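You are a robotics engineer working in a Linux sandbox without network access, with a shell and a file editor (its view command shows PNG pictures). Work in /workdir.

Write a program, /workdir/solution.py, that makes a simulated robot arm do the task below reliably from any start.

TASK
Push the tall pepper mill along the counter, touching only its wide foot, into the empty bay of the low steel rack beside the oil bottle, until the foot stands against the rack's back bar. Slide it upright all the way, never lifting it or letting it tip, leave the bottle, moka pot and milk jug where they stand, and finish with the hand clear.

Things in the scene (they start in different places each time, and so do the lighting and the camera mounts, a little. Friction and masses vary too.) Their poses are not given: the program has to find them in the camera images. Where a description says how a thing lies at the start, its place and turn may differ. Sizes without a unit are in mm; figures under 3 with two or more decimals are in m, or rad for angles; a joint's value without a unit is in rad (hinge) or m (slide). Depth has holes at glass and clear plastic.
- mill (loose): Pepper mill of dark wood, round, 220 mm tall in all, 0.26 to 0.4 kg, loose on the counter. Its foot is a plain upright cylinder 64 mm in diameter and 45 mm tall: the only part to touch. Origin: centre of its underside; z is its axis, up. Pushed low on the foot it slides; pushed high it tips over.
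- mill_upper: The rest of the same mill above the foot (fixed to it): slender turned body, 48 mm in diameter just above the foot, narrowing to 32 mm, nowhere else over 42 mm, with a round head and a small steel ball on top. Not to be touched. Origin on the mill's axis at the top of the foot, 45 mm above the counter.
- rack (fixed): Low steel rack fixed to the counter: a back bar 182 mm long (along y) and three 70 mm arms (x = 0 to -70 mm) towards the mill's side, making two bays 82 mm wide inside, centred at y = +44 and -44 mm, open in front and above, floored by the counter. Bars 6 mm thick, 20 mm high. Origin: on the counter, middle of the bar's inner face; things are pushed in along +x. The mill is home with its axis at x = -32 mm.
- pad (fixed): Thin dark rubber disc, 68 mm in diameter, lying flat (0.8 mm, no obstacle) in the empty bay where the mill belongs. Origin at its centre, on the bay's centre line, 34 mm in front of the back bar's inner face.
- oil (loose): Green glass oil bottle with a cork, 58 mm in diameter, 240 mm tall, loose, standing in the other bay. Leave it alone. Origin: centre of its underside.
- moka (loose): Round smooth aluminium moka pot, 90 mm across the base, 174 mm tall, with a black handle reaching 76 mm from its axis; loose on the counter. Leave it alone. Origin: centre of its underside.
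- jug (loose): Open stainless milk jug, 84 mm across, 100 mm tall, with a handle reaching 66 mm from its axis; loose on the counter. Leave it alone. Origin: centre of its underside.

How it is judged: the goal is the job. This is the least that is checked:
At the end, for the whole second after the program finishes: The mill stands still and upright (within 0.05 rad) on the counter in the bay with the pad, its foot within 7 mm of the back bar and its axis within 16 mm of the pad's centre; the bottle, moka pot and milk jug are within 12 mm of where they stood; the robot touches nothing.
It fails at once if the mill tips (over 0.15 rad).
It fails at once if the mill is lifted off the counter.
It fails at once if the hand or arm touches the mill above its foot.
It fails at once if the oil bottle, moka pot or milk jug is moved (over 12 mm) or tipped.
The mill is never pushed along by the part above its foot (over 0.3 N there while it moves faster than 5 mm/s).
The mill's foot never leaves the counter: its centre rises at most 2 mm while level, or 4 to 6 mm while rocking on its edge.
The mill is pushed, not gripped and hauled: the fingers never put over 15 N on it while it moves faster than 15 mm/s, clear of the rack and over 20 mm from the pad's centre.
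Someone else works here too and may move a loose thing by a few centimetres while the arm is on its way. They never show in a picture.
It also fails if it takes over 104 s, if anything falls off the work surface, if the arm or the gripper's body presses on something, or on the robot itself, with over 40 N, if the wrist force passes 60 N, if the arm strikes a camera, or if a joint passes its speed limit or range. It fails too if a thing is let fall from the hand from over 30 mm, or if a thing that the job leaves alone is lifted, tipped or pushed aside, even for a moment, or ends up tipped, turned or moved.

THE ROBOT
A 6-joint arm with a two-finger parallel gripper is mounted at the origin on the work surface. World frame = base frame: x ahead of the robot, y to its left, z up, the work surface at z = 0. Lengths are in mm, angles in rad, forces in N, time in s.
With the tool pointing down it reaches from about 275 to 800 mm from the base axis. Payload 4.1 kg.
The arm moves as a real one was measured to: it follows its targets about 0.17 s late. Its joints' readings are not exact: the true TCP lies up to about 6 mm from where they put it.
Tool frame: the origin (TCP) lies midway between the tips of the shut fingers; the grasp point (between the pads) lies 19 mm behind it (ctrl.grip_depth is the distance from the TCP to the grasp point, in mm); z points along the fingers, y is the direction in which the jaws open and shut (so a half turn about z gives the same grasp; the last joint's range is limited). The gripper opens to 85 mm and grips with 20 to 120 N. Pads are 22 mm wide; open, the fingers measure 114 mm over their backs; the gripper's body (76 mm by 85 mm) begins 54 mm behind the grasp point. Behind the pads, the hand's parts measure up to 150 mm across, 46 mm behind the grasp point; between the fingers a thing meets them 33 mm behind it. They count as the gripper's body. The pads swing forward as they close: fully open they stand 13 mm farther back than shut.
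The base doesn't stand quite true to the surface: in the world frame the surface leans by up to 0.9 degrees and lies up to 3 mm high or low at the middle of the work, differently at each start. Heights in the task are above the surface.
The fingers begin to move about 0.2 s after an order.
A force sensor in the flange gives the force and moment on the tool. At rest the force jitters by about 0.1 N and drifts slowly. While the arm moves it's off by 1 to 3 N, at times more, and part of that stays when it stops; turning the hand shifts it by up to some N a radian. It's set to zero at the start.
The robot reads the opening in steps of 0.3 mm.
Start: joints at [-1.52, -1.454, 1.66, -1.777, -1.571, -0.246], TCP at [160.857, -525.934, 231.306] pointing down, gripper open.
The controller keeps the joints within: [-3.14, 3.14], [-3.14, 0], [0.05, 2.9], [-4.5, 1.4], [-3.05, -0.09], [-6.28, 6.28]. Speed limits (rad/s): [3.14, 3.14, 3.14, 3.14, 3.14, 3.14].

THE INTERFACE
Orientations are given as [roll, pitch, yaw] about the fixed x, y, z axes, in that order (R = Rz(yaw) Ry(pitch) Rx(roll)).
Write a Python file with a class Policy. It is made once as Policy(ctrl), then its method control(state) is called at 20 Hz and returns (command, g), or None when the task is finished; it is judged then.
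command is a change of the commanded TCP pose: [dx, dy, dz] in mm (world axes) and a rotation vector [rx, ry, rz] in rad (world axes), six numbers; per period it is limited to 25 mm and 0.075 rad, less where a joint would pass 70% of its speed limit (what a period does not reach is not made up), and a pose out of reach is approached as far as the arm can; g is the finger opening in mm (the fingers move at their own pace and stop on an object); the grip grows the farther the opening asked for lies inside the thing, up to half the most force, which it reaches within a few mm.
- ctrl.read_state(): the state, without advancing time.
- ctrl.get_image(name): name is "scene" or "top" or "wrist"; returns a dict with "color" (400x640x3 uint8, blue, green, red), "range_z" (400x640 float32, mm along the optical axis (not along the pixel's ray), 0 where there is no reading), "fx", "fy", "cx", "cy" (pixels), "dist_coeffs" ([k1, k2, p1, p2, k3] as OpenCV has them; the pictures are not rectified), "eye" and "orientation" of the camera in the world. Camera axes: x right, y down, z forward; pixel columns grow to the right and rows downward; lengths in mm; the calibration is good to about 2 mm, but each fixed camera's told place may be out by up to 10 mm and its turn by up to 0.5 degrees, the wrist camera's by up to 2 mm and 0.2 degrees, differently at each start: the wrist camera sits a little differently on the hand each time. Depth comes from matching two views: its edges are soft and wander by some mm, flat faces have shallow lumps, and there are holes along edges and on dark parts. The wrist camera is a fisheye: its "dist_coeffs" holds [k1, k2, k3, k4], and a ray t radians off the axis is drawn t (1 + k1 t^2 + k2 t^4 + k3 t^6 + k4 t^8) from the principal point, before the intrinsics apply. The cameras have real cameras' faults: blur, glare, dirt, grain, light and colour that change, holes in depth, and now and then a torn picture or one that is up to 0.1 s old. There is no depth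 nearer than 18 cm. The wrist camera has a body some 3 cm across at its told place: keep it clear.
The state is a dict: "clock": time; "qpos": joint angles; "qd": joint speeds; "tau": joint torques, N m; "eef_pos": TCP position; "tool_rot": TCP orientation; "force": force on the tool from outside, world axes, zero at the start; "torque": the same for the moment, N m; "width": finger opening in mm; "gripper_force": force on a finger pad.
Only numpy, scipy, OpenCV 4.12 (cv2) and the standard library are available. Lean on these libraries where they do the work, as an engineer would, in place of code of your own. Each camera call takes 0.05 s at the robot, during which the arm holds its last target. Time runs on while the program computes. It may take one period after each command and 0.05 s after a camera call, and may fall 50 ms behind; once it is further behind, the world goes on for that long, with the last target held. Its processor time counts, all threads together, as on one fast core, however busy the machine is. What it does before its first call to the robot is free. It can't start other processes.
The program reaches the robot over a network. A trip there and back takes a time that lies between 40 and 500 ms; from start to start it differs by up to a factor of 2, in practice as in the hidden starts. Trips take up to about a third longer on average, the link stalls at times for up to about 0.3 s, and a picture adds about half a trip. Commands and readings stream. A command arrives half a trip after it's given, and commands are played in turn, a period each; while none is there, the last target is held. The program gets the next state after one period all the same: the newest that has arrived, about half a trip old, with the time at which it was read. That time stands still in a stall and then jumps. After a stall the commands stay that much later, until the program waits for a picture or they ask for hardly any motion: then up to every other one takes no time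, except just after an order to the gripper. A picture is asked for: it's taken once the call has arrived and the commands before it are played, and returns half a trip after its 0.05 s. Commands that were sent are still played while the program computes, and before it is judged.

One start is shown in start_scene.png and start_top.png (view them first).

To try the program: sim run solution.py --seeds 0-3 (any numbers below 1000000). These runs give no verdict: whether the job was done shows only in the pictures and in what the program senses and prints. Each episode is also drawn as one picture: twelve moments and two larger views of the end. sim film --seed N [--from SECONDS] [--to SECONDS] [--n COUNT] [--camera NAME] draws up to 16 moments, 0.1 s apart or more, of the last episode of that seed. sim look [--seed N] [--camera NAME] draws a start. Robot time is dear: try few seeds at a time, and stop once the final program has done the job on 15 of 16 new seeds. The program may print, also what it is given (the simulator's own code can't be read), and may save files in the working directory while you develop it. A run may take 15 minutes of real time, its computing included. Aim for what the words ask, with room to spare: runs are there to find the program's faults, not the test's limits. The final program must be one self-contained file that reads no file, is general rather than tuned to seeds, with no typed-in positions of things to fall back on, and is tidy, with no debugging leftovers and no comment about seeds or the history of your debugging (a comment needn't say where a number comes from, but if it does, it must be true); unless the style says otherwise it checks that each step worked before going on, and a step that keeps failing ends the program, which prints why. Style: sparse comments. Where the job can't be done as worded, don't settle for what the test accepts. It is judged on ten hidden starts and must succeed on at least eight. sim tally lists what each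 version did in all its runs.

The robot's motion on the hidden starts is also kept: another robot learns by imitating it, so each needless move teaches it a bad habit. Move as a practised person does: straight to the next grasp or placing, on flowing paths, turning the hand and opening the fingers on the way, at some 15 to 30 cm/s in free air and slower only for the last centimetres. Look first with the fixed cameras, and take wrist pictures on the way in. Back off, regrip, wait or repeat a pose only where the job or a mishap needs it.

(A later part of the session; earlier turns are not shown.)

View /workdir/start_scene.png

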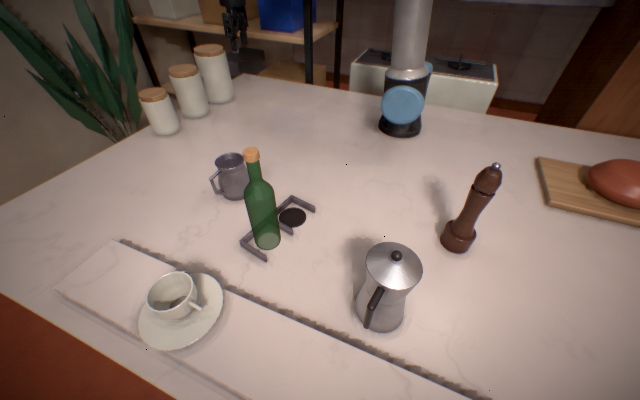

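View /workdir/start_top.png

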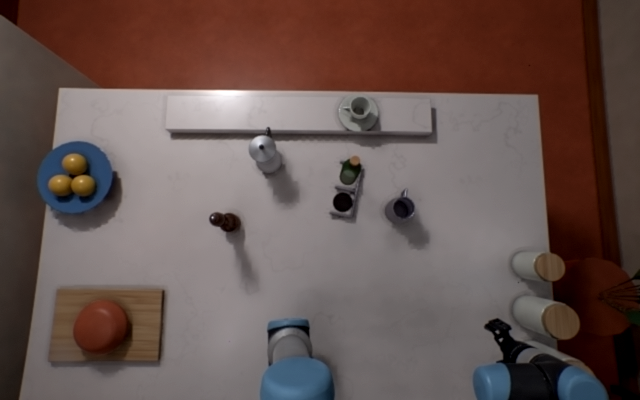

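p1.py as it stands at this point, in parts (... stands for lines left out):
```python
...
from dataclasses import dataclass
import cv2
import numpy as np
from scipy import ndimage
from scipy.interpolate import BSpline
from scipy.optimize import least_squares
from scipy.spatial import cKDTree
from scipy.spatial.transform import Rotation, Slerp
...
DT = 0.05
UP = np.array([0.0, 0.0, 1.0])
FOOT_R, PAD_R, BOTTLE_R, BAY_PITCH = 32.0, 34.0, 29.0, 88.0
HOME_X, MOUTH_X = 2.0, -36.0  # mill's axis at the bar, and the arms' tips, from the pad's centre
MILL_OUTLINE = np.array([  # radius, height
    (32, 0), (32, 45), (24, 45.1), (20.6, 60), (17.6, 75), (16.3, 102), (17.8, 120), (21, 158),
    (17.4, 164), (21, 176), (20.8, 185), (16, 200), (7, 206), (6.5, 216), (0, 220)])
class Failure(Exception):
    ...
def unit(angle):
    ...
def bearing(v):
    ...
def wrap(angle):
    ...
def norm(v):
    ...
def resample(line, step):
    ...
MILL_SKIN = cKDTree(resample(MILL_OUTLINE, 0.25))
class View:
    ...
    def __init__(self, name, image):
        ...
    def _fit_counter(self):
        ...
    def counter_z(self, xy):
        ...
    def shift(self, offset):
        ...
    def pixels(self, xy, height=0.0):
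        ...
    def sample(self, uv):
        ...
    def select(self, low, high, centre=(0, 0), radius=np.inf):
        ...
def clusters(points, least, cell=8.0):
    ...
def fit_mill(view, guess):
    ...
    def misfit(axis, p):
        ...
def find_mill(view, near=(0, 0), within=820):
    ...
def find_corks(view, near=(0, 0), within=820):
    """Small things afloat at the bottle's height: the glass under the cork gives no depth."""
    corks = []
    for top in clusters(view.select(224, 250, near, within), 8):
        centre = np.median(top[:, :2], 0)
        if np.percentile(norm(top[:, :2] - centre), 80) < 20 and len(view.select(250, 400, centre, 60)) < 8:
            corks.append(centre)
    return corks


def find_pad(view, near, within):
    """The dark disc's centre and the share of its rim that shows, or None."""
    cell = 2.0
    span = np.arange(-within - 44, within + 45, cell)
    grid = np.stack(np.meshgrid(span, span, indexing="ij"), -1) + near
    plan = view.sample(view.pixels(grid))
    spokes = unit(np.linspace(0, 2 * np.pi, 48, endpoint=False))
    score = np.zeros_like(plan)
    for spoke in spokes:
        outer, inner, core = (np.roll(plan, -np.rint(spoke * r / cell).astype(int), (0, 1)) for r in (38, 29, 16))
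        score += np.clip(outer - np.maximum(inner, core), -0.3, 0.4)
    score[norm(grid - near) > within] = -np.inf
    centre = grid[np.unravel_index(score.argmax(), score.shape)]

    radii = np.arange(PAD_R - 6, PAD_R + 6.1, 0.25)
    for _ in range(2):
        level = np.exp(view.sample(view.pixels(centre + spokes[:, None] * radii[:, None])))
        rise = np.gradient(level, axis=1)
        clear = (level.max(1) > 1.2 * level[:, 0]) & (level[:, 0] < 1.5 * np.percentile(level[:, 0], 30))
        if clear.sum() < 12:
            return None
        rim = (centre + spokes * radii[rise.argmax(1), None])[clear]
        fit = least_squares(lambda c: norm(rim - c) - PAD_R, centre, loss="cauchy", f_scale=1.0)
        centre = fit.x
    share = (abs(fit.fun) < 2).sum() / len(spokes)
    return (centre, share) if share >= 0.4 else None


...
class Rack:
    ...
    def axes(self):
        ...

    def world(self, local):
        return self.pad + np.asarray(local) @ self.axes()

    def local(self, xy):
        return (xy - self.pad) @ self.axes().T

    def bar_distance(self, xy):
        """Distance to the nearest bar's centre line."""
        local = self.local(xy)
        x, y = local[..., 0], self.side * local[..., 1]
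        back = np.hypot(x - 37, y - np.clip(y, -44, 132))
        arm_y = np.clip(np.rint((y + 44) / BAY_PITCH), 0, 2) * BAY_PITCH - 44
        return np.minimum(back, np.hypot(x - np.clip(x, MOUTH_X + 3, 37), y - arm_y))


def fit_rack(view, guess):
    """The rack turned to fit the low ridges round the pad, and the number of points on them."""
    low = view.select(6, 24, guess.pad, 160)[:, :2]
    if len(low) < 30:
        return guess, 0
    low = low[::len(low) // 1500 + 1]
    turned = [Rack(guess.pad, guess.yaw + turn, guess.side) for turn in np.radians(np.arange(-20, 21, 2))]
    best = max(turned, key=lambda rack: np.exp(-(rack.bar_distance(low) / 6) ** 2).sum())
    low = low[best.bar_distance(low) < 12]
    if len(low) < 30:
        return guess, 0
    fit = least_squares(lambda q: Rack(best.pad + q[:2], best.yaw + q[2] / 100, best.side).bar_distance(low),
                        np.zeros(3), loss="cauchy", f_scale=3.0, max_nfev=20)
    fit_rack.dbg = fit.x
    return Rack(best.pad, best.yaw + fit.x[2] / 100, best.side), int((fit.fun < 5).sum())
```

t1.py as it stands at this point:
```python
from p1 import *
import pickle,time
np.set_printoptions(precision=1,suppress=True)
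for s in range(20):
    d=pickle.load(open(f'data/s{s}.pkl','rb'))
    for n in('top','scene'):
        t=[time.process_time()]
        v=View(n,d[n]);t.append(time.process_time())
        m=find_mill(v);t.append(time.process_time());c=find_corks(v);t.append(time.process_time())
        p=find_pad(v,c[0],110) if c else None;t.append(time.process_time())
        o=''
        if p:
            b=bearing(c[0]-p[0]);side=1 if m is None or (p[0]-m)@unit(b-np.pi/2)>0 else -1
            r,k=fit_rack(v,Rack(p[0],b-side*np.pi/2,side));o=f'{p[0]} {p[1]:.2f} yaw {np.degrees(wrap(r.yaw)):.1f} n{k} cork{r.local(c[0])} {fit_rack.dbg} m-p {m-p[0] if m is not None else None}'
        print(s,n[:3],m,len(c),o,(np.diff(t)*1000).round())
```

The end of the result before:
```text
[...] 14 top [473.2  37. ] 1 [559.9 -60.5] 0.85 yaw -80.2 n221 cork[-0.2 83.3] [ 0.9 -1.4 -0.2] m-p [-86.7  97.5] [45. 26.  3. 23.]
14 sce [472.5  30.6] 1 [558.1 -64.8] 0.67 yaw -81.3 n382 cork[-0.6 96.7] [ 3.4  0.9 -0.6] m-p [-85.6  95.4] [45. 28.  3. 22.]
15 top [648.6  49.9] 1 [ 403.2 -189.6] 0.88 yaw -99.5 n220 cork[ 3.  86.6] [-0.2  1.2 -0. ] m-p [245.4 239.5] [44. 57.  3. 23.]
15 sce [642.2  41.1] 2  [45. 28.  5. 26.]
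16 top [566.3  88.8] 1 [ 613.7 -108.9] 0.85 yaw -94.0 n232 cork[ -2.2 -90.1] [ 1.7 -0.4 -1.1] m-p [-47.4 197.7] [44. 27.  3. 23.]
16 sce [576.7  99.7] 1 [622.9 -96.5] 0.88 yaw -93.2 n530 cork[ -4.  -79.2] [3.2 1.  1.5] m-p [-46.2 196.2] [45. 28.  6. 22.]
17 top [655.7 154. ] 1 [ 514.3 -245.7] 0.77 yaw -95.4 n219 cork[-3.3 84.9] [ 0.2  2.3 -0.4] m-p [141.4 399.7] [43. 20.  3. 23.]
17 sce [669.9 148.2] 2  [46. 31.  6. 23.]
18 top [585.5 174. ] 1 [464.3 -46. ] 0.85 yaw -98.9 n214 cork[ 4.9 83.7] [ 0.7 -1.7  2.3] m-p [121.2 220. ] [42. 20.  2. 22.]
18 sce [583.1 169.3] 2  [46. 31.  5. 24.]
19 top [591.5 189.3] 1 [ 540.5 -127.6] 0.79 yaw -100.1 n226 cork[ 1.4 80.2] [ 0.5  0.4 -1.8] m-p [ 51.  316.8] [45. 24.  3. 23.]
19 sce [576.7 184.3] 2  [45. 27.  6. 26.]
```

```bash
cd /workdir; python3 - <<'E'
s=open('p1.py').read()
s=s.replace("""        clear = (level.max(1) > 1.2 * level[:, 0]) & (level[:, 0] < 1.5 * np.percentile(level[:, 0], 30))
""","""        clear = level.max(1) > 1.15 * level[:, 0]
""")
a=s.index("    def bar_distance(");b=s.index("def fit_rack")
s=s[:a]+'''    def arm_distances(self, xy):
        """Distances to the three arms' centre lines, along a new last axis."""
        local = self.local(xy)
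        x, y = local[..., :1], self.side * local[..., 1:]
        return np.hypot(x - np.clip(x, MOUTH_X + 2, 37), y - BAY_PITCH * np.array([-0.5, 0.5, 1.5]))

    def bar_distance(self, xy):
        local = self.local(xy)
        x, y = local[..., 0], self.side * local[..., 1]
        return np.minimum(np.hypot(x - 37, y - np.clip(y, -44, 132)), self.arm_distances(xy).min(-1))


'''+s[b:]
s=s.replace("    fit_rack.dbg = fit.x\n","")
s=s.replace("""        centre = np.median(top[:, :2], 0)
        if np.percentile(norm(top[:, :2] - centre), 80) < 20 and len(view.select(250, 400, centre, 60)) < 8:
            corks.append(centre)
""","""        centre = np.median(top[top[:, 2] > np.percentile(top[:, 2], 85) - 5, :2], 0)
        if np.percentile(norm(top[:, :2] - centre), 70) < 22 and len(view.select(150, 215, centre, 22)) < len(top):
            corks.append(centre)
""")
s+='''

def find_rack(view, corks, mill):
    """The rack and the bottle: a pad one bay away from a cork, with bars round it."""
    best, support = None, 60
    for cork in corks:
        found = find_pad(view, cork, 115)
        if found is None or abs(norm(found[0] - cork) - BAY_PITCH) > 25:
            continue
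        across = bearing(cork - found[0])
        side = 1 if (found[0] - mill) @ unit(across - np.pi / 2) > 0 else -1
        rack, count = fit_rack(view, Rack(found[0], across - side * np.pi / 2, side))
        if count > support:
            best, support = (rack, cork), count
    return best


class Clutter:
    """Heights of what stands on the counter, bar the mill and the rack, and distances to it."""
    CELL, LAYER, TOP = 4.0, 15.0, 255.0
    ORIGIN, SHAPE = np.array([100.0, -600.0]), (225, 325)

    def __init__(self):
        self.heights = np.zeros(self.SHAPE, np.float32)
        self.centres = np.indices(self.SHAPE).transpose(1, 2, 0) * self.CELL + self.ORIGIN
        self.field = None

    def _cells(self, points):
        index = np.rint((points[:, :2] - self.ORIGIN) / self.CELL).astype(int)
        inside = ((index >= 0) & (index < self.SHAPE)).all(1)
        return tuple(index[inside].T), points[inside, 2]

    def add(self, views, mill, rack):
        """Enter pictures of one moment; where they show bare counter, older things are forgotten."""
        seen = np.zeros_like(self.heights)
        for view in views:
            p = view.points[view.smooth]
            self.heights[self._cells(p[p[:, 2] < 6])[0]] = 0
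            p = p[(p[:, 2] > 26) & (p[:, 2] < self.TOP - 10)]
            p = p[(norm(p[:, :2] - mill) > FOOT_R + 12) & (rack.bar_distance(p[:, :2]) > 10)]
            p = p[cKDTree(p).query(p, k=[5], distance_upper_bound=12)[0][:, 0] < 12]
            np.maximum.at(seen, *self._cells(p))
        self.heights = np.maximum(self.heights, seen)

    def build(self, bottle):
        radius = norm(self.centres - bottle)
        heights = cv2.morphologyEx(self.heights, cv2.MORPH_CLOSE, np.ones((5, 5), np.uint8))
        heights = np.where(radius < 45, np.select([radius < 16, radius < BOTTLE_R], [240, 180], 0), heights)
        levels = np.arange(0, self.TOP + 60, self.LAYER, dtype=np.float32)
        flat = []
        for level in levels:
            solid = (heights > max(level - self.LAYER / 2, 1)).astype(np.uint8)
            outside, inside = (cv2.distanceTransform(m, cv2.DIST_L2, 5) for m in (1 - solid, solid))
            flat.append((np.minimum(outside, 50) - inside) * self.CELL)
        flat = np.array(flat)
        self.field = flat.copy()
        for k in range(1, 7):
            above = np.sqrt(np.maximum(flat[:-k], 0) ** 2 + np.float32(k * self.LAYER) ** 2)
            np.minimum(self.field[k:], above, out=self.field[k:])

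    def distance(self, points):
        xy = (points[..., :2] - self.ORIGIN) / self.CELL
        index = [points[..., 2] / self.LAYER, xy[..., 0], xy[..., 1]]
        return ndimage.map_coordinates(self.field, index, order=1, mode="nearest")


# ---------------------------------------------------------------- planning

TILT = np.radians(40)  # of the fingers from upright, which keeps hand and camera off the mill's body
OPENING = 48.0
LOW, HIGH = 24.0, 38.0  # heights of touch; at the second the fingertips pass over the rack's arms
TOUCH_BACK = np.sqrt(FOOT_R ** 2 - (OPENING / 2) ** 2)  # from the mill's axis to the fingertips' corners
TIP_CORNER = np.array([11.0, 0.0, -2.8])  # midway between those corners, in the tool frame
STANDOFF = 35.0
RETREAT = np.array([(0, 0), (14, 0), (30, 12), (50, 70)], float)  # back, up

HAND_BALLS = np.array(  # x, y, z in the tool frame, radius
    [(0, side * y, z, r) for side in (-1, 1)
     for y, z, r in ((24, -13, 13), (25, -36, 17), (40, -57, 17), (46, -78, 16), (52, -100, 16))]
    + [(0, 0, z, 43) for z in (-100, -130, -160, -195, -235, -275, -300)] + [(84, 13, -142, 22)], float)
MILL_BALLS = np.array([(15, FOOT_R), (40, FOOT_R), (100, 18), (150, 21), (190, 21)], float)  # height, radius
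WRIST_LENGTH, WRIST_STEP, ARM_OFFSET, SHOULDER_Z, MAX_SPAN = 273.4, 100.0, 134.0, 163.0, 785.0


def hand_pose(axis, heading, height, back=0.0):
    """TCP and tool axes that cradle a mill at `axis` from behind, `back` short of touching it."""
    ahead = np.concatenate([unit(heading), np.zeros(np.shape(heading) + (1,))], -1)
    x = ahead * np.cos(TILT) + UP * np.sin(TILT)
    z = ahead * np.sin(TILT) - UP * np.cos(TILT)
    axes = np.stack([x, np.cross(z, x), z], -1)
    touch = axis - ahead[..., :2] * np.asarray(TOUCH_BACK + back)[..., None]
    height = np.broadcast_to(height, np.shape(heading))
    return np.concatenate([touch, height[..., None]], -1) - axes @ TIP_CORNER, axes


def robot_balls(tcp, axes):
    """Balls that cover hand, wrist and forearm, and the span from the shoulder to the wrist."""
    hand = tcp[..., None, :] + HAND_BALLS[:, :3] @ np.swapaxes(axes, -1, -2)
    wrist = tcp - WRIST_LENGTH * axes[..., 2]
    swing = bearing(wrist) - np.arcsin(ARM_OFFSET / np.maximum(norm(wrist[..., :2]), ARM_OFFSET))
    across = np.stack([-np.sin(swing), np.cos(swing), 0 * swing], -1)
    step = np.cross(axes[..., 2], across)
    knee = wrist - WRIST_STEP * step / norm(step)[..., None]
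    arm = [(wrist + knee) / 2] + [knee - d * across for d in (0, 50, 100, 145)]
    span = norm(knee - ARM_OFFSET * across - SHOULDER_Z * UP)
    return np.concatenate([hand, np.stack(arm, -2)], -2), np.r_[HAND_BALLS[:, 3], [48] * 5], span


def spline_basis(knots, samples):
    t = np.r_[0, 0, 0, np.linspace(0, 1, knots - 2), 1, 1, 1]
    spline = BSpline(t, np.eye(knots), 3)
    return spline(np.linspace(0, 1, samples)), np.convolve(t[1:-1], np.ones(3) / 3, "valid")


class Push:
    """A spline of (x, y, hand's heading) that takes the mill home with room round mill and robot."""
    KNOTS = 8
    BASIS, PLACES = spline_basis(KNOTS, 36)
    DENSE = spline_basis(KNOTS, 400)[0]
    EXTRA = np.array([(STANDOFF, 0), (STANDOFF, 70), (STANDOFF, 150), *RETREAT[2:]])
    EXTRA_AT = [0, 0, 0, -1, -1]

    def __init__(self, mill, rack, clutter, height=HIGH, previous=None):
        self.rack, self.clutter, self.height = rack, clutter, height
        self.ends = np.array([mill, rack.world((HOME_X, 0))])
        if previous is None:
            guesses = [self._guess(bulge) for bulge in (0, -90, 90)]
        else:
            moved = self.ends - previous.ends
            guesses = [previous.knots + np.c_[moved[0] + np.outer(self.PLACES, moved[1] - moved[0]), 0 * self.PLACES]]
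        fits = [least_squares(lambda q: self._costs(q[None])[0], self._pack(knots), self._slopes,
                              max_nfev=30, ftol=3e-3, x_scale=20.0) for knots in guesses]
        self.knots = self._unpack(min(fits, key=lambda fit: fit.cost).x[None])[0]
        self.path = self.DENSE @ self.knots
        foot, arms, robot, span, skew, _ = self._measures(self.BASIS @ self.knots[None])
        self.room = min(foot.min(), robot.min())
        self.feasible = self.room > 5 and arms.min() > 4 and span.max() < 808 and abs(skew).max() < np.radians(40)
        self.dbg = dict(foot=foot.min(), arms=arms.min(), robot=robot.min(), span=span.max(), skew=np.degrees(abs(skew).max()),
                        b0=np.degrees(self.path[0,2]-rack.yaw), b1=np.degrees(self.path[-1,2]-rack.yaw), n=[(f.nfev,round(f.cost)) for f in fits])

    def _guess(self, bulge):
        mill, home = self.ends
        lead = home - unit(self.rack.yaw) * min(130, 0.6 * norm(home - mill))
        bend = mill + 0.35 * (lead - mill) + bulge * unit(bearing(lead - mill) + np.pi / 2)
        line = resample(bezier([mill, bend, lead, home]), 2.0)
        turn = wrap(bearing(np.gradient(line, axis=0)) - self.rack.yaw)
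        return np.c_[line, self.rack.yaw + 0.8 * turn][np.rint(self.PLACES * (len(line) - 1)).astype(int)]

    @staticmethod
    def _pack(knots):
        return np.r_[knots[1:-1, :2].ravel(), 100 * knots[:, 2]]

    def _unpack(self, q):
        knots = np.empty((len(q), self.KNOTS, 3))
        knots[:, [0, -1], :2] = self.ends
        knots[:, 1:-1, :2] = q[:, :-self.KNOTS].reshape(len(q), -1, 2)
        knots[..., 2] = q[:, -self.KNOTS:] / 100
        return knots

    def _measures(self, path):
        xy, heading = path[..., :2], path[..., 2]
        mill = np.zeros(xy.shape[:2] + (len(MILL_BALLS), 3))
        mill[..., :2], mill[..., 2] = xy[:, :, None], MILL_BALLS[:, 0]
        foot = (self.clutter.distance(mill) - MILL_BALLS[:, 1]).min(-1)
        arms = self.rack.arm_distances(xy) - 3 - FOOT_R
        poses = np.concatenate([path, path[:, self.EXTRA_AT]], 1)
        back, up = np.r_[np.zeros((path.shape[1], 2)), self.EXTRA].T
        balls, radii, span = robot_balls(*hand_pose(poses[..., :2], poses[..., 2], self.height + up, back))
        robot = ndimage.minimum_filter1d(self.clutter.distance(balls) - radii, 1, axis=-1)
        steps = np.diff(xy, axis=1)
        skew = wrap(bearing(steps) - (heading[:, 1:] + heading[:, :-1]) / 2)
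        return foot, arms, robot, span, skew, np.diff(heading, axis=1) / (norm(steps) + 0.5)

    def _costs(self, q):
        def over(x):
            return np.maximum(x, 0)

        path = self.BASIS @ self._unpack(q)
        foot, arms, robot, span, skew, curl = self._measures(path)
        steps = np.diff(path[..., :2], axis=1)
        outside = np.clip((MOUTH_X - 25 - self.rack.local(path[..., :2])[..., :1]) / 3, 0, 10)
        tight = np.concatenate([foot[..., None].repeat(3, -1).reshape(len(q), -1), robot.reshape(len(q), -1)], 1)
        drag = skew + 0.4 * FOOT_R * curl  # turning fingers roll the foot towards one of them
        terms = [0.25 * over(35 - tight) + 1.2 * over(16 - tight), 5 * over(10 + outside - arms),
                 0.8 * over(span - MAX_SPAN),
                 8 * skew, 120 * over(abs(skew) - 0.38), 120 * over(abs(drag) - 0.42), 250 * curl,
                 0.5 * steps, 6 * np.diff(steps, axis=1),
                 40 * (path[:, -4:, 2] - self.rack.yaw), 60 * wrap(bearing(steps[:, -1:]) - self.rack.yaw)]
        return np.concatenate([term.reshape(len(q), -1) for term in terms], 1)

    def _slopes(self, q, nudge=0.2):
        costs = self._costs(np.vstack([q, q + nudge * np.eye(len(q))]))
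        return (costs[1:] - costs[0]).T / nudge

    def fingers_fit_bay(self):
        """Whether low fingertips would keep clear of the rack's arms."""
        xy, heading = self.path[:, :2], self.path[:, 2]
        corners = [xy - back * unit(heading) + side * (OPENING / 2 + 8) * unit(heading + np.pi / 2)
                   for back in (TOUCH_BACK + 4, TOUCH_BACK + 17, TOUCH_BACK + 27) for side in (-1, 1)]
        return self.rack.arm_distances(np.array(corners)).min() - 3 > 5.5


def bezier(points, samples=100):
    degree = len(points) - 1
    return BSpline(np.repeat([0.0, 1.0], degree + 1), np.array(points, float), degree)(np.linspace(0, 1, samples))
'''
s=s.replace("ndimage.minimum_filter1d(self.clutter.distance(balls) - radii, 1, axis=-1)","self.clutter.distance(balls) - radii")
open('p2.py','w').write(s)
E
cat > t2.py <<'E'
import sys,importlib
globals().update(vars(importlib.import_module(sys.argv[1])))
import pickle,time
np.set_printoptions(precision=1,suppress=True)
def draw(P,cl,rack,cork,s):
    h=np.clip(cl.heights,0,200);img=np.dstack([255-h*1.2]*3).astype(np.uint8);img[cl.field[2]<0]=img[cl.field[2]<0]*.7
    img=cv2.resize(img,None,fx=2,fy=2,interpolation=0)
    px=lambda p:tuple(np.rint(((p[:2]-cl.ORIGIN)/2+.5)[::-1]).astype(int))
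    for a,b in(((37,-44),(37,132)),((-36,-44),(37,-44)),((-36,44),(37,44)),((-36,132),(37,132))):
        cv2.line(img,px(rack.world(np.array(a)*[1,rack.side])),px(rack.world(np.array(b)*[1,rack.side])),(255,0,0),2)
    for k,c in zip((0,133,266,399),((0,160,0),(0,160,200),(200,0,200),(0,0,255))):
        p=P.path[k];B,r,_=robot_balls(*hand_pose(p[:2],p[2],38.))
        for b,rr in zip(B,r):
            if b[2]-rr<170: cv2.circle(img,px(b),int(rr/2),c,1)
        cv2.circle(img,px(p),16,c,2)
    for p in P.path: cv2.circle(img,px(p),1,(0,0,0),-1)
    img=np.ascontiguousarray(img[::-1,::-1][50:350,100:580]);cv2.putText(img,str(s),(5,290),0,.7,(0,0,255),2);return img
T=[]
for s in range(20):
    d=pickle.load(open(f'data/s{s}.pkl','rb'));t=[time.process_time()]
    V=[View(n,d[n]) for n in('top','scene')];m=[find_mill(v) for v in V]
    V[1].shift(m[0]-m[1]);mill=m[0]
    corks=find_corks(V[0]);r=[find_rack(v,corks,mill) for v in V]
    rack,cork=r[0] or r[1];t.append(time.process_time())
    cl=Clutter();cl.add(V,mill,rack);cl.build(cork);t.append(time.process_time())
    P=Push(mill,rack,cl);t.append(time.process_time())
    print(s,len(corks),[x is not None for x in r],P.feasible,P.fingers_fit_bay(),{k:(v if k=='n' else round(float(v))) for k,v in P.dbg.items()},(np.diff(t)*1000).round())
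    T.append(draw(P,cl,rack,cork,s))
cv2.imwrite('m.png',np.vstack([np.hstack(T[i:i+4]) for i in range(0,20,4)]))
E
OMP_NUM_THREADS=1 python3 t2.py p2
```

View /workdir/m.png

```text
0 1 [True, True] True False {'foot': 29, 'arms': 9, 'robot': 16, 'span': 677, 'skew': 14, 'b0': 8, 'b1': -17, 'n': [(13, 772), (11, 773), (8, 773)]} [1092.  482.  281.]
1 2 [True, True] True True {'foot': 26, 'arms': 9, 'robot': 19, 'span': 786, 'skew': 17, 'b0': -31, 'b1': 0, 'n': [(8, 475), (5, 6586), (11, 475)]} [409. 275. 143.]
2 1 [True, True] True False {'foot': 32, 'arms': 9, 'robot': 10, 'span': 487, 'skew': 22, 'b0': 44, 'b1': 19, 'n': [(10, 1398), (7, 1398), (23, 27780)]} [224. 269. 436.]
3 1 [True, True] True False {'foot': 35, 'arms': 9, 'robot': 16, 'span': 681, 'skew': 9, 'b0': -10, 'b1': 11, 'n': [(10, 443), (10, 458), (12, 459)]} [292. 180. 201.]
4 2 [True, True] True False {'foot': 30, 'arms': 9, 'robot': 15, 'span': 536, 'skew': 4, 'b0': 31, 'b1': 6, 'n': [(6, 971), (7, 971), (6, 971)]} [322. 247. 177.]
5 1 [True, True] True True {'foot': 25, 'arms': 9, 'robot': 31, 'span': 582, 'skew': 1, 'b0': 15, 'b1': 0, 'n': [(5, 695), (6, 695), (6, 695)]} [228. 182. 104.]
6 2 [True, True] True True {'foot': 28, 'arms': 9, 'robot': 29, 'span': 746, 'skew': 1, 'b0': -24, 'b1': 1, 'n': [(8, 485), (4, 490), (8, 491)]} [301. 174. 142.]
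7 1 [True, True] True True {'foot': 31, 'arms': 9, 'robot': 25, 'span': 658, 'skew': 0, 'b0': -7, 'b1': 0, 'n': [(3, 602), (8, 602), (7, 602)]} [229. 173. 111.]
8 1 [True, False] True False {'foot': 30, 'arms': 9, 'robot': 16, 'span': 706, 'skew': 12, 'b0': -35, 'b1': -11, 'n': [(6, 977), (8, 976), (6, 976)]} [231. 165. 125.]
9 1 [True, True] True True {'foot': 27, 'arms': 9, 'robot': 30, 'span': 568, 'skew': 1, 'b0': 1, 'b1': 1, 'n': [(3, 453), (7, 451), (7, 451)]} [228. 175. 120.]
10 1 [True, True] False False {'foot': 31, 'arms': 8, 'robot': 3, 'span': 718, 'skew': 24, 'b0': 18, 'b1': -16, 'n': [(11, 2976), (9, 2976), (13, 5088)]} [234. 180. 204.]
11 1 [True, True] True True {'foot': 28, 'arms': 9, 'robot': 31, 'span': 508, 'skew': 2, 'b0': 48, 'b1': 1, 'n': [(6, 715), (6, 715), (9, 715)]} [231. 154. 148.]
12 1 [True, True] True False {'foot': 34, 'arms': 9, 'robot': 15, 'span': 537, 'skew': 10, 'b0': 39, 'b1': 12, 'n': [(5, 1104), (5, 1104), (7, 1104)]} [232. 176. 124.]
13 1 [True, True] True True {'foot': 31, 'arms': 9, 'robot': 19, 'span': 641, 'skew': 6, 'b0': 17, 'b1': 0, 'n': [(5, 980), (5, 980), (7, 980)]} [226. 162. 121.]
14 1 [True, True] True True {'foot': 25, 'arms': 9, 'robot': 18, 'span': 450, 'skew': 23, 'b0': 28, 'b1': 1, 'n': [(12, 576), (14, 575), (18, 1961)]} [229. 176. 275.]
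15 1 [True, True] False True {'foot': 27, 'arms': 9, 'robot': 11, 'span': 815, 'skew': 19, 'b0': -42, 'b1': 0, 'n': [(7, 1202), (20, 1611), (7, 1201)]} [264. 177. 231.]
16 1 [True, True] True False {'foot': 29, 'arms': 8, 'robot': 9, 'span': 562, 'skew': 21, 'b0': 13, 'b1': 16, 'n': [(19, 1416), (17, 1414), (19, 1416)]} [256. 177. 403.]
17 1 [True, True] True True {'foot': 26, 'arms': 9, 'robot': 29, 'span': 788, 'skew': 21, 'b0': -18, 'b1': 1, 'n': [(10, 963), (6, 963), (11, 964)]} [238. 184. 205.]
18 1 [True, True] True True {'foot': 22, 'arms': 9, 'robot': 28, 'span': 779, 'skew': 5, 'b0': -30, 'b1': 1, 'n': [(5, 459), (7, 459), (6, 459)]} [260. 174. 144.]
19 1 [True, True] True True {'foot': 20, 'arms': 9, 'robot': 27, 'span': 706, 'skew': 1, 'b0': 2, 'b1': 1, 'n': [(4, 557), (7, 557), (7, 557)]} [248. 195. 169.]
```

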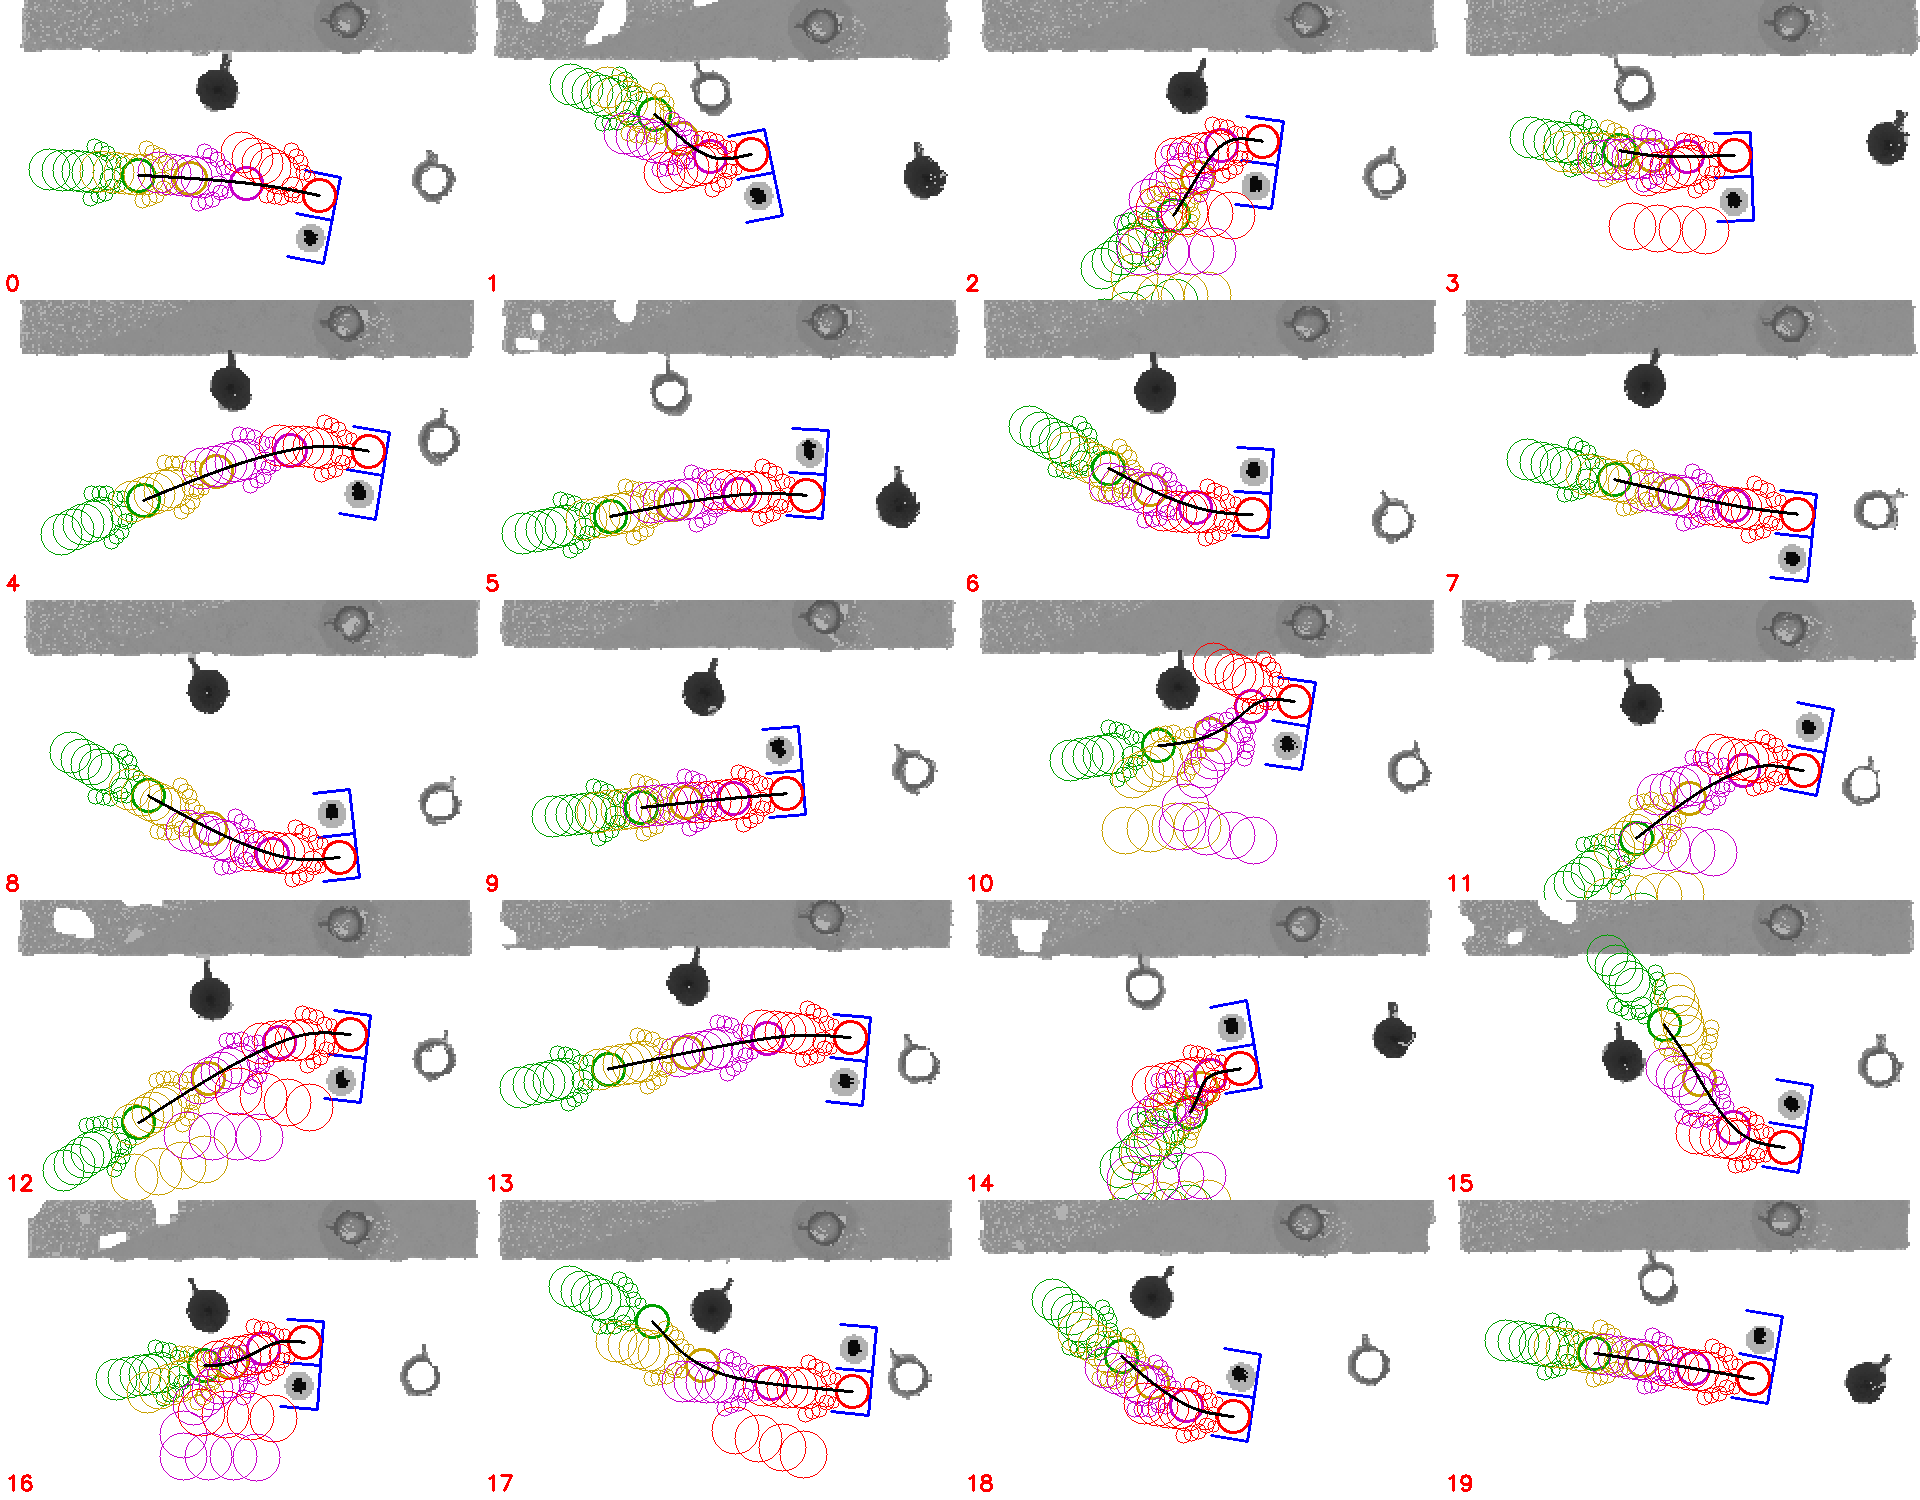

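```bash
cd /workdir; python3 - <<'E'
s=open('p2.py').read()
a=s.index("def robot_balls");b=s.index("def spline_basis")
s=s[:a]+'''def robot_balls(tcp, axes):
    """Balls that cover hand, wrist and forearm, and the span from the shoulder to the forearm's end."""
    hand = tcp[..., None, :] + HAND_BALLS[:, :3] @ np.swapaxes(axes, -1, -2)
    wrist = tcp - WRIST_LENGTH * axes[..., 2]
    swing = bearing(wrist) - np.arcsin(ARM_OFFSET / np.maximum(norm(wrist[..., :2]), ARM_OFFSET))
    across = np.stack([-np.sin(swing), np.cos(swing), 0 * swing], -1)
    step = np.cross(axes[..., 2], across)
    knee = wrist - WRIST_STEP * step / norm(step)[..., None]
    end = knee - ARM_OFFSET * across
    chord = SHOULDER_Z * UP - end
    span = norm(chord)
    chord /= span[..., None]
    cos = np.minimum((FOREARM ** 2 + span ** 2 - UPPER_ARM ** 2) / (2 * FOREARM * span), 1)[..., None]
    to_elbow = cos * chord + np.sqrt(1 - cos ** 2) * np.cross(across, chord)
    arm = [(wrist + knee) / 2] + [knee - d * across for d in (0, 50, 95, 140)]
    arm += [end + d * to_elbow for d in (55, 110, 165, 220)]
    return np.concatenate([hand, np.stack(arm, -2)], -2), span


'''+s[b:]
s=s.replace("""WRIST_LENGTH, WRIST_STEP, ARM_OFFSET, SHOULDER_Z, MAX_SPAN = 273.4, 100.0, 134.0, 163.0, 785.0""",
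"""BALL_RADII = np.r_[HAND_BALLS[:, 3], [46] * 9]
SHOULDER_Z, UPPER_ARM, FOREARM, ARM_OFFSET, WRIST_STEP, WRIST_LENGTH = 163.0, 425.0, 392.0, 134.0, 100.0, 273.4""")
s=s.replace("""    EXTRA = np.array([(STANDOFF, 0), (STANDOFF, 70), (STANDOFF, 150), *RETREAT[2:]])
    EXTRA_AT = [0, 0, 0, -1, -1]
""","""    EXTRA = np.r_[DESCENT, np.c_[RETREAT[2:], np.zeros(2)]]
    EXTRA_AT = [0] * len(DESCENT) + [-1, -1]
""")
s=s.replace("""STANDOFF = 35.0
""","""STANDOFF = 35.0
DESCENT = np.array([  # back, up, share of the turn from the first heading to that of the look from above
    (STANDOFF, 240, 1), (STANDOFF + 8, 185, 0.85), (STANDOFF + 12, 130, 0.5), (STANDOFF + 12, 80, 0.18),
    (STANDOFF + 9, 35, 0.02), (STANDOFF, 0, 0)])
""")
s=s.replace("""        fits = [least_squares(lambda q: self._costs(q[None])[0], self._pack(knots), self._slopes,
""","""        turn = previous.turn if previous else 0.0
        fits = [least_squares(lambda q: self._costs(q[None])[0], self._pack(knots, turn), self._slopes,
""")
s=s.replace("""        self.knots = self._unpack(min(fits, key=lambda fit: fit.cost).x[None])[0]
""","""        (self.knots,), (self.turn,) = self._unpack(min(fits, key=lambda fit: fit.cost).x[None])
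""")
s=s.replace("self._measures(self.BASIS @ self.knots[None])","self._measures(self.BASIS @ self.knots[None], np.array([self.turn]))")
s=s.replace("""    def _pack(knots):
        return np.r_[knots[1:-1, :2].ravel(), 100 * knots[:, 2]]""","""    def _pack(knots, turn):
        return np.r_[100 * turn, knots[1:-1, :2].ravel(), 100 * knots[:, 2]]""")
s=s.replace("q[:, :-self.KNOTS].reshape","q[:, 1:-self.KNOTS].reshape").replace("""        return knots

    def _measures(self, path):""","""        return knots, q[:, 0] / 100

    def _measures(self, path, turn):""")
s=s.replace("""        back, up = np.r_[np.zeros((path.shape[1], 2)), self.EXTRA].T
        balls, radii, span = robot_balls(*hand_pose(poses[..., :2], poses[..., 2], self.height + up, back))
        robot = self.clutter.distance(balls) - radii
""","""        back, up, share = np.r_[np.zeros((path.shape[1], 3)), self.EXTRA].T
        balls, span = robot_balls(*hand_pose(poses[..., :2], poses[..., 2] + np.outer(turn, share), self.height + up, back))
        robot = self.clutter.distance(balls)
        arm = balls[:, :, len(HAND_BALLS):]
        to_mill = np.hypot(norm(arm[..., :2] - poses[:, :, None, :2]), np.maximum(arm[..., 2] - 200, 0)) - 21
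        robot[..., len(HAND_BALLS):] = np.minimum(robot[..., len(HAND_BALLS):], to_mill)
        robot -= BALL_RADII
""")
s=s.replace("""        path = self.BASIS @ self._unpack(q)
        foot, arms, robot, span, skew, curl = self._measures(path)""","""        knots, turn = self._unpack(q)
        path = self.BASIS @ knots
        foot, arms, robot, span, skew, curl = self._measures(path, turn)""")
s=s.replace("0.8 * over(span - MAX_SPAN),","0.8 * over(span - 785), 10 * turn,")
s=s.replace("0.25 * over(35 - tight)","0.15 * over(32 - tight)")
s=s.replace("b0=np","turn=np.degrees(self.turn), b0=np")
open('p3.py','w').write(s)
t=open('t2.py').read().replace("B,r,_=robot_balls(*hand_pose(p[:2],p[2],38.))","B,_=robot_balls(*hand_pose(p[:2],p[2],38.));r=BALL_RADII")
open('t2.py','w').write(t)
E
OMP_NUM_THREADS=1 python3 t2.py p3
cat > e1.py <<'E'

import pickle, time
np.set_printoptions(precision=1, suppress=True)

def timed(tcp, axes, speed, accel=500.0):
    rot = Rotation.from_matrix(axes)
    seg = np.maximum(norm(np.diff(tcp, axis=0)), 220 * (rot[1:] * rot[:-1].inv()).magnitude()) + 1e-6
    s = np.r_[0, np.cumsum(seg)]
    v2 = np.broadcast_to(speed, s.shape) ** 2.0
    v2[[0, -1]] = 0
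    v2 = np.min(v2[None] + 2 * accel * abs(s[:, None] - s[None]), 1)
    v = np.sqrt(v2)
    t = np.r_[0, np.cumsum(2 * seg / (v[1:] + v[:-1]))]
    at = np.interp(np.arange(-2, t[-1] / DT + 3) * DT, t, s)
    at = np.clip(np.convolve(at, np.ones(3) / 3, "valid")[1:], 0, s[-1])
    return zip(np.stack([np.interp(at, s, c) for c in tcp.T], -1), Slerp(s, rot)(at))

class Policy:
    def __init__(self, ctrl):
        self.ctrl = ctrl; self.steps = self.run(); self.log = []; self.pics = []; self.grip = OPENING; self.tag='start'
    def control(self, state):
        self.state = state
        c = next(self.steps, None)
        self.log.append((self.tag, state, self.tcp.copy()))
        if c is None:
            f = f'/workdir/data/r_{time.time():.3f}.pkl'; pickle.dump((self.log, self.pics), open(f, 'wb')); print(f)
        return c
    def look(self, n):
        im = self.ctrl.get_image(n); self.pics.append((self.tag, n, im, self.tcp.copy(), self.rot.as_matrix())); return View(n, im)
    def go(self, tcp, rot):
        c = np.r_[tcp - self.tcp, (rot * self.rot.inv()).as_rotvec()]
        self.tcp, self.rot = tcp, rot
        return c, self.grip
    def follow(self, tcp, axes, speed, accel=500.):
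        k = np.linspace(1, 0, len(tcp))
        tcp = tcp + np.outer(k, self.tcp - tcp[0])
        axes = (Rotation.from_rotvec(np.outer(k, (self.rot * Rotation.from_matrix(axes[0]).inv()).as_rotvec())) * Rotation.from_matrix(axes)).as_matrix()
        for p, r in timed(tcp, axes, speed, accel):
            yield self.go(p, r)
    def hold(self, n):
        for _ in range(n): yield self.go(self.tcp, self.rot)
    def pose(self, axis, heading, up, back):
        tcp, axes = hand_pose(axis, heading, self.height + up, back)
        tcp[..., 2] += tcp[..., :2] @ self.plane[:2] + self.plane[2]
        return tcp, axes
    def run(self):
        self.tcp = self.state['eef_pos'].copy(); self.rot = Rotation.from_euler('xyz', self.state['tool_rot'])
        V = [self.look(n) for n in ('top', 'scene')]; m = [find_mill(v) for v in V]
        V[1].shift(m[0] - m[1]); mill = m[0]; sshift = m[0] - m[1]
        corks = find_corks(V[0]); rack, cork = find_rack(V[0], corks, mill) or find_rack(V[1], corks, mill)
        cl = Clutter(); cl.add(V, mill, rack); cl.build(cork)
        P = Push(mill, rack, cl); self.height = HIGH; self.plane = (V[0].plane + V[1].plane) / 2
        print('fixed', mill, rack, cork, self.plane*[57,57,1])
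        end, ax = self.pose(mill, P.path[0, 2] + P.turn, DESCENT[0, 1], DESCENT[0, 0])
        a = self.tcp
        line = bezier([a, a + (end - a) * [.15, .15, 0] + UP * 80, end + (a - end) * [.2, .2, 0] + UP * 30, end])
        rots = Slerp([0, 1], Rotation.concatenate([self.rot, Rotation.from_matrix(ax)]))(np.linspace(0, 1, 100))
        self.tag = 'fly'
        yield from self.follow(line, rots.as_matrix(), 290.)
        self.tag = 'hover'
        sc = self.look('scene'); sc.shift(sshift); w = self.look('wrist')
        mw = find_mill(w, mill, 100); cw = find_corks(w, cork, 60); rw = find_rack(w, cw or [cork], mill)
        print('wrist', mw, cw, rw, w.plane*[57,57,1], 'scene', find_mill(sc, mill, 100))
        off = rw[0].pad - rack.pad; rack, cork = rw; mill = mw
        for v in V + [sc]: v.shift(off)
        cl = Clutter(); cl.add([sc, w], mill, rack); cl.build(cork)
        P = Push(mill, rack, cl, previous=P); self.plane = w.plane; self.height = LOW if P.fingers_fit_bay() else HIGH
        print(P.dbg, self.height)
        d = resample(DESCENT, 3.0)
        self.tag = 'down'
        yield from self.follow(*self.pose(mill, P.path[0, 2] + P.turn * d[:, 2], d[:, 1], d[:, 0]), 220.)
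        self.tag = 'standoff'
        sc = self.look('scene'); sc.shift(sshift + off); w = self.look('wrist'); self.look('top')
        ms = find_mill(sc, mill, 80); print('standoff scene', ms)
        if ms is not None and norm(ms - mill) > 10:
            print('MOVED'); return
        gate = np.argmax(rack.local(P.path[:, :2])[:, 0] > -85)
        n = 18
        path = np.r_[np.repeat(P.path[:1], n, 0), P.path[:gate]]; back = np.r_[np.linspace(STANDOFF, 1, n), np.zeros(gate)]
        sp = np.full(len(path), 90.); sp[n - 4:n + 3] = 35
        self.tag = 'push'
        yield from self.follow(*self.pose(path[:, :2], path[:, 2], 0, back), sp, 250.)
        self.tag = 'gate'
        sc = self.look('scene'); sc.shift(sshift + off); w = self.look('wrist'); self.look('top')
        print('gate', P.path[gate - 1], find_mill(sc, P.path[gate - 1, :2], 80), find_pad(w, rack.pad, 15))
        last = np.argmax(rack.local(P.path[:, :2])[:, 0] > -5)
        path = P.path[gate:last]
        self.tag = 'in'
        yield from self.follow(*self.pose(path[:, :2], path[:, 2], 0, 0), 50., 250.)
        yield from self.hold(6)
        self.tag = 'creep'
        f0 = self.state['force']; u = np.r_[unit(rack.yaw), 0]; t0 = self.tcp.copy()
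        for k in range(70):
            yield self.go(self.tcp + 0.2 * u, self.rot)
            if (f0 - self.state['force']) @ u > 5: break
        print('creep', k * .2)
        yield from self.hold(8)
        self.tag = 'end'; self.look('wrist'); self.look('scene')
        self.grip = OPENING + 5
        yield from self.hold(6)
        self.tag = 'back'
        r = bezier(RETREAT, 40)
        yield from self.follow(*self.pose(P.path[-1, :2], np.full(40, P.path[-1, 2]), r[:, 1], r[:, 0]), 150.)
        yield from self.hold(4)
        self.tag = 'final'; self.look('wrist'); sc = self.look('scene'); sc.shift(sshift + off); self.look('top')
        print('final', rack.local(find_mill(sc, rack.pad, 60)))
E
cat p3.py e1.py > x1.py
cat > run.sh <<'E'
#!/bin/bash
sim run $1 --seeds $2 > run.log; cat run.log
python3 - <<'P'
import re,os
for blk in re.split(r'(?m)^(?=seed \d+:)',open('/workdir/run.log').read()):
    m=re.match(r'seed (\d+):',blk);f=re.search(r'/workdir/data/r_\S+pkl',blk)
    if m and f: os.rename(f[0],f'/workdir/data/run{m[1]}.pkl')
P
E
chmod +x run.sh; ./run.sh x1.py 5-6
```

```text
0 1 [True, True] True False {'foot': 29, 'arms': 9, 'robot': 15, 'span': 691, 'skew': 12, 'turn': 0, 'b0': 15, 'b1': -15, 'n': [(5, 707), (6, 709), (5, 706)]} [503. 346. 199.]
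1 2 [True, True] True True {'foot': 26, 'arms': 9, 'robot': 18, 'span': 785, 'skew': 13, 'turn': 17, 'b0': -38, 'b1': 0, 'n': [(8, 441), (6, 4072), (7, 440)]} [340. 255. 183.]
2 1 [True, True] True False {'foot': 32, 'arms': 9, 'robot': 13, 'span': 527, 'skew': 22, 'turn': -23, 'b0': 40, 'b1': 17, 'n': [(10, 1189), (8, 1126), (17, 24166)]} [242. 237. 479.]
3 1 [True, True] True False {'foot': 35, 'arms': 9, 'robot': 16, 'span': 675, 'skew': 7, 'turn': 0, 'b0': 2, 'b1': 7, 'n': [(7, 370), (12, 370), (10, 370)]} [230. 171. 347.]
4 2 [True, True] True True {'foot': 30, 'arms': 9, 'robot': 18, 'span': 581, 'skew': 1, 'turn': 0, 'b0': 32, 'b1': 1, 'n': [(6, 928), (5, 932), (5, 928)]} [413. 277. 198.]
5 1 [True, True] True True {'foot': 25, 'arms': 9, 'robot': 27, 'span': 597, 'skew': 6, 'turn': 0, 'b0': 23, 'b1': 0, 'n': [(5, 677), (6, 677), (6, 678)]} [300. 246. 216.]
6 2 [True, True] True True {'foot': 28, 'arms': 9, 'robot': 18, 'span': 780, 'skew': 4, 'turn': 0, 'b0': -22, 'b1': 0, 'n': [(6, 495), (5, 496), (6, 495)]} [458. 262. 227.]
7 1 [True, True] True True {'foot': 31, 'arms': 9, 'robot': 18, 'span': 726, 'skew': 6, 'turn': 0, 'b0': -15, 'b1': 0, 'n': [(4, 619), (8, 619), (5, 623)]} [293. 241. 187.]
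8 1 [True, False] True False {'foot': 30, 'arms': 9, 'robot': 14, 'span': 742, 'skew': 13, 'turn': 0, 'b0': -33, 'b1': -11, 'n': [(11, 1107), (14, 1107), (7, 1106)]} [254. 174. 278.]
9 1 [True, True] True True {'foot': 27, 'arms': 9, 'robot': 18, 'span': 589, 'skew': 4, 'turn': 0, 'b0': 8, 'b1': 0, 'n': [(4, 438), (7, 438), (7, 438)]} [281. 187. 155.]
10 1 [True, True] False False {'foot': 29, 'arms': 8, 'robot': 3, 'span': 711, 'skew': 23, 'turn': 0, 'b0': 21, 'b1': -15, 'n': [(12, 2155), (8, 2201), (19, 3650)]} [250. 188. 372.]
11 1 [True, True] True True {'foot': 28, 'arms': 9, 'robot': 19, 'span': 511, 'skew': 10, 'turn': 1, 'b0': 37, 'b1': 0, 'n': [(7, 726), (5, 726), (7, 767)]} [277. 190. 218.]
12 1 [True, True] True True {'foot': 34, 'arms': 9, 'robot': 13, 'span': 543, 'skew': 5, 'turn': 0, 'b0': 39, 'b1': 5, 'n': [(5, 1018), (6, 1018), (6, 1019)]} [264. 172. 189.]
13 1 [True, True] True True {'foot': 31, 'arms': 9, 'robot': 25, 'span': 664, 'skew': 4, 'turn': 0, 'b0': 21, 'b1': 0, 'n': [(5, 967), (5, 967), (7, 967)]} [289. 216. 238.]
14 1 [True, True] True True {'foot': 25, 'arms': 9, 'robot': 14, 'span': 454, 'skew': 23, 'turn': 15, 'b0': 28, 'b1': 0, 'n': [(15, 732), (12, 737), (15, 1856)]} [277. 182. 389.]
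15 1 [True, True] True True {'foot': 27, 'arms': 9, 'robot': 13, 'span': 793, 'skew': 14, 'turn': 46, 'b0': -44, 'b1': 0, 'n': [(7, 847), (11, 6511), (9, 847)]} [269. 167. 264.]
16 1 [True, True] True False {'foot': 29, 'arms': 8, 'robot': 8, 'span': 670, 'skew': 20, 'turn': 0, 'b0': -3, 'b1': 15, 'n': [(13, 1186), (19, 1161), (13, 1322)]} [338. 271. 345.]
17 1 [True, True] True True {'foot': 23, 'arms': 9, 'robot': 18, 'span': 786, 'skew': 15, 'turn': 18, 'b0': -24, 'b1': 0, 'n': [(9, 909), (10, 903), (12, 903)]} [242. 165. 281.]
18 1 [True, True] True True {'foot': 22, 'arms': 9, 'robot': 18, 'span': 785, 'skew': 5, 'turn': 10, 'b0': -27, 'b1': 0, 'n': [(10, 428), (8, 945), (11, 428)]} [349. 230. 256.]
19 1 [True, True] True True {'foot': 20, 'arms': 9, 'robot': 24, 'span': 689, 'skew': 11, 'turn': 0, 'b0': 17, 'b1': 0, 'n': [(5, 528), (8, 528), (7, 527)]} [240. 169. 215.]
seed 5: ran (22.8 s, 0.76 s of it while the program computed)
  peaks (forces smoothed over 0.04 s; joint_speed as a share of its limit): {'wrist_N': 14.69, 'joint_speed': 0.41}
  printed:
    fixed [465.  237.3] Rack(pad=array([ 507.5, -153.4]), yaw=np.float64(-1.6395598170452839), side=1) [ 591.8 -161.3] [-0.2  0.6  0. ]
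    wrist [463.7 235.2] [array([ 594.2, -158.8])] (Rack(pad=array([ 509.8, -153.7]), yaw=np.float64(-1.653846186754682), side=1), array([ 594.2, -158.8])) [0.4 0.9 0.2] scene [465.2 237.5]
    {'foot': np.float64(26.10698699951172), 'arms': np.float64(8.93244963882018), 'robot': np.float32(27.757996), 'span': np.float64(593.6943627132636), 'skew': np.float64(5.261748953834298), 'turn': np.float64(0.0), 'b0': np.float64(24.37296156110954), 'b1': np.float64(0.2533918033955517), 'n': [(3, 676)]} 24.0
    standoff scene [467.5 236.8]
    gate [514.2 -68.2  -1.6] [519.1 -64.7] None
    creep 12.200000000000001
    final [2.6 5.1]
    /workdir/data/r_1799217680.916.pkl
seed 6: ran (22.79 s, 0.53 s of it while the program computed)
  peaks (forces smoothed over 0.04 s; joint_speed as a share of its limit): {'wrist_N': 18.11, 'joint_speed': 0.37}
  printed:
    fixed [561.6 200.6] Rack(pad=array([468.4, -85.2]), yaw=np.float64(-1.6258907682289099), side=1) [553.7 -90.2] [-0.5  0.1  9.7]
    wrist [566.  203.4] [array([561.8, -82.2])] (Rack(pad=array([472.5, -82.9]), yaw=np.float64(-1.6158982220759115), side=1), array([561.8, -82.2])) [-0.2  0.3  8.6] scene [561.2 200.7]
    {'foot': np.float64(31.19833755493164), 'arms': np.float64(8.909205713163601), 'robot': np.float32(17.716286), 'span': np.float64(785.002613852925), 'skew': np.float64(3.1812907288919576), 'turn': np.float64(0.3178672195979219), 'b0': np.float64(-23.534700067151277), 'b1': np.float64(0.19395713078919063), 'n': [(3, 494)]} 24.0
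    standoff scene [565.3 203. ]
    gate [480.9   1.9  -1.7] [482.2   4.9] None
    creep 13.8
    final [5.5 1.6]
    /workdir/data/r_1799217682.902.pkl
seed 5 drawn, picture: /workdir/pics/film_22_5.png
seed 6 drawn, picture: /workdir/pics/film_22_6.png
2 run
```

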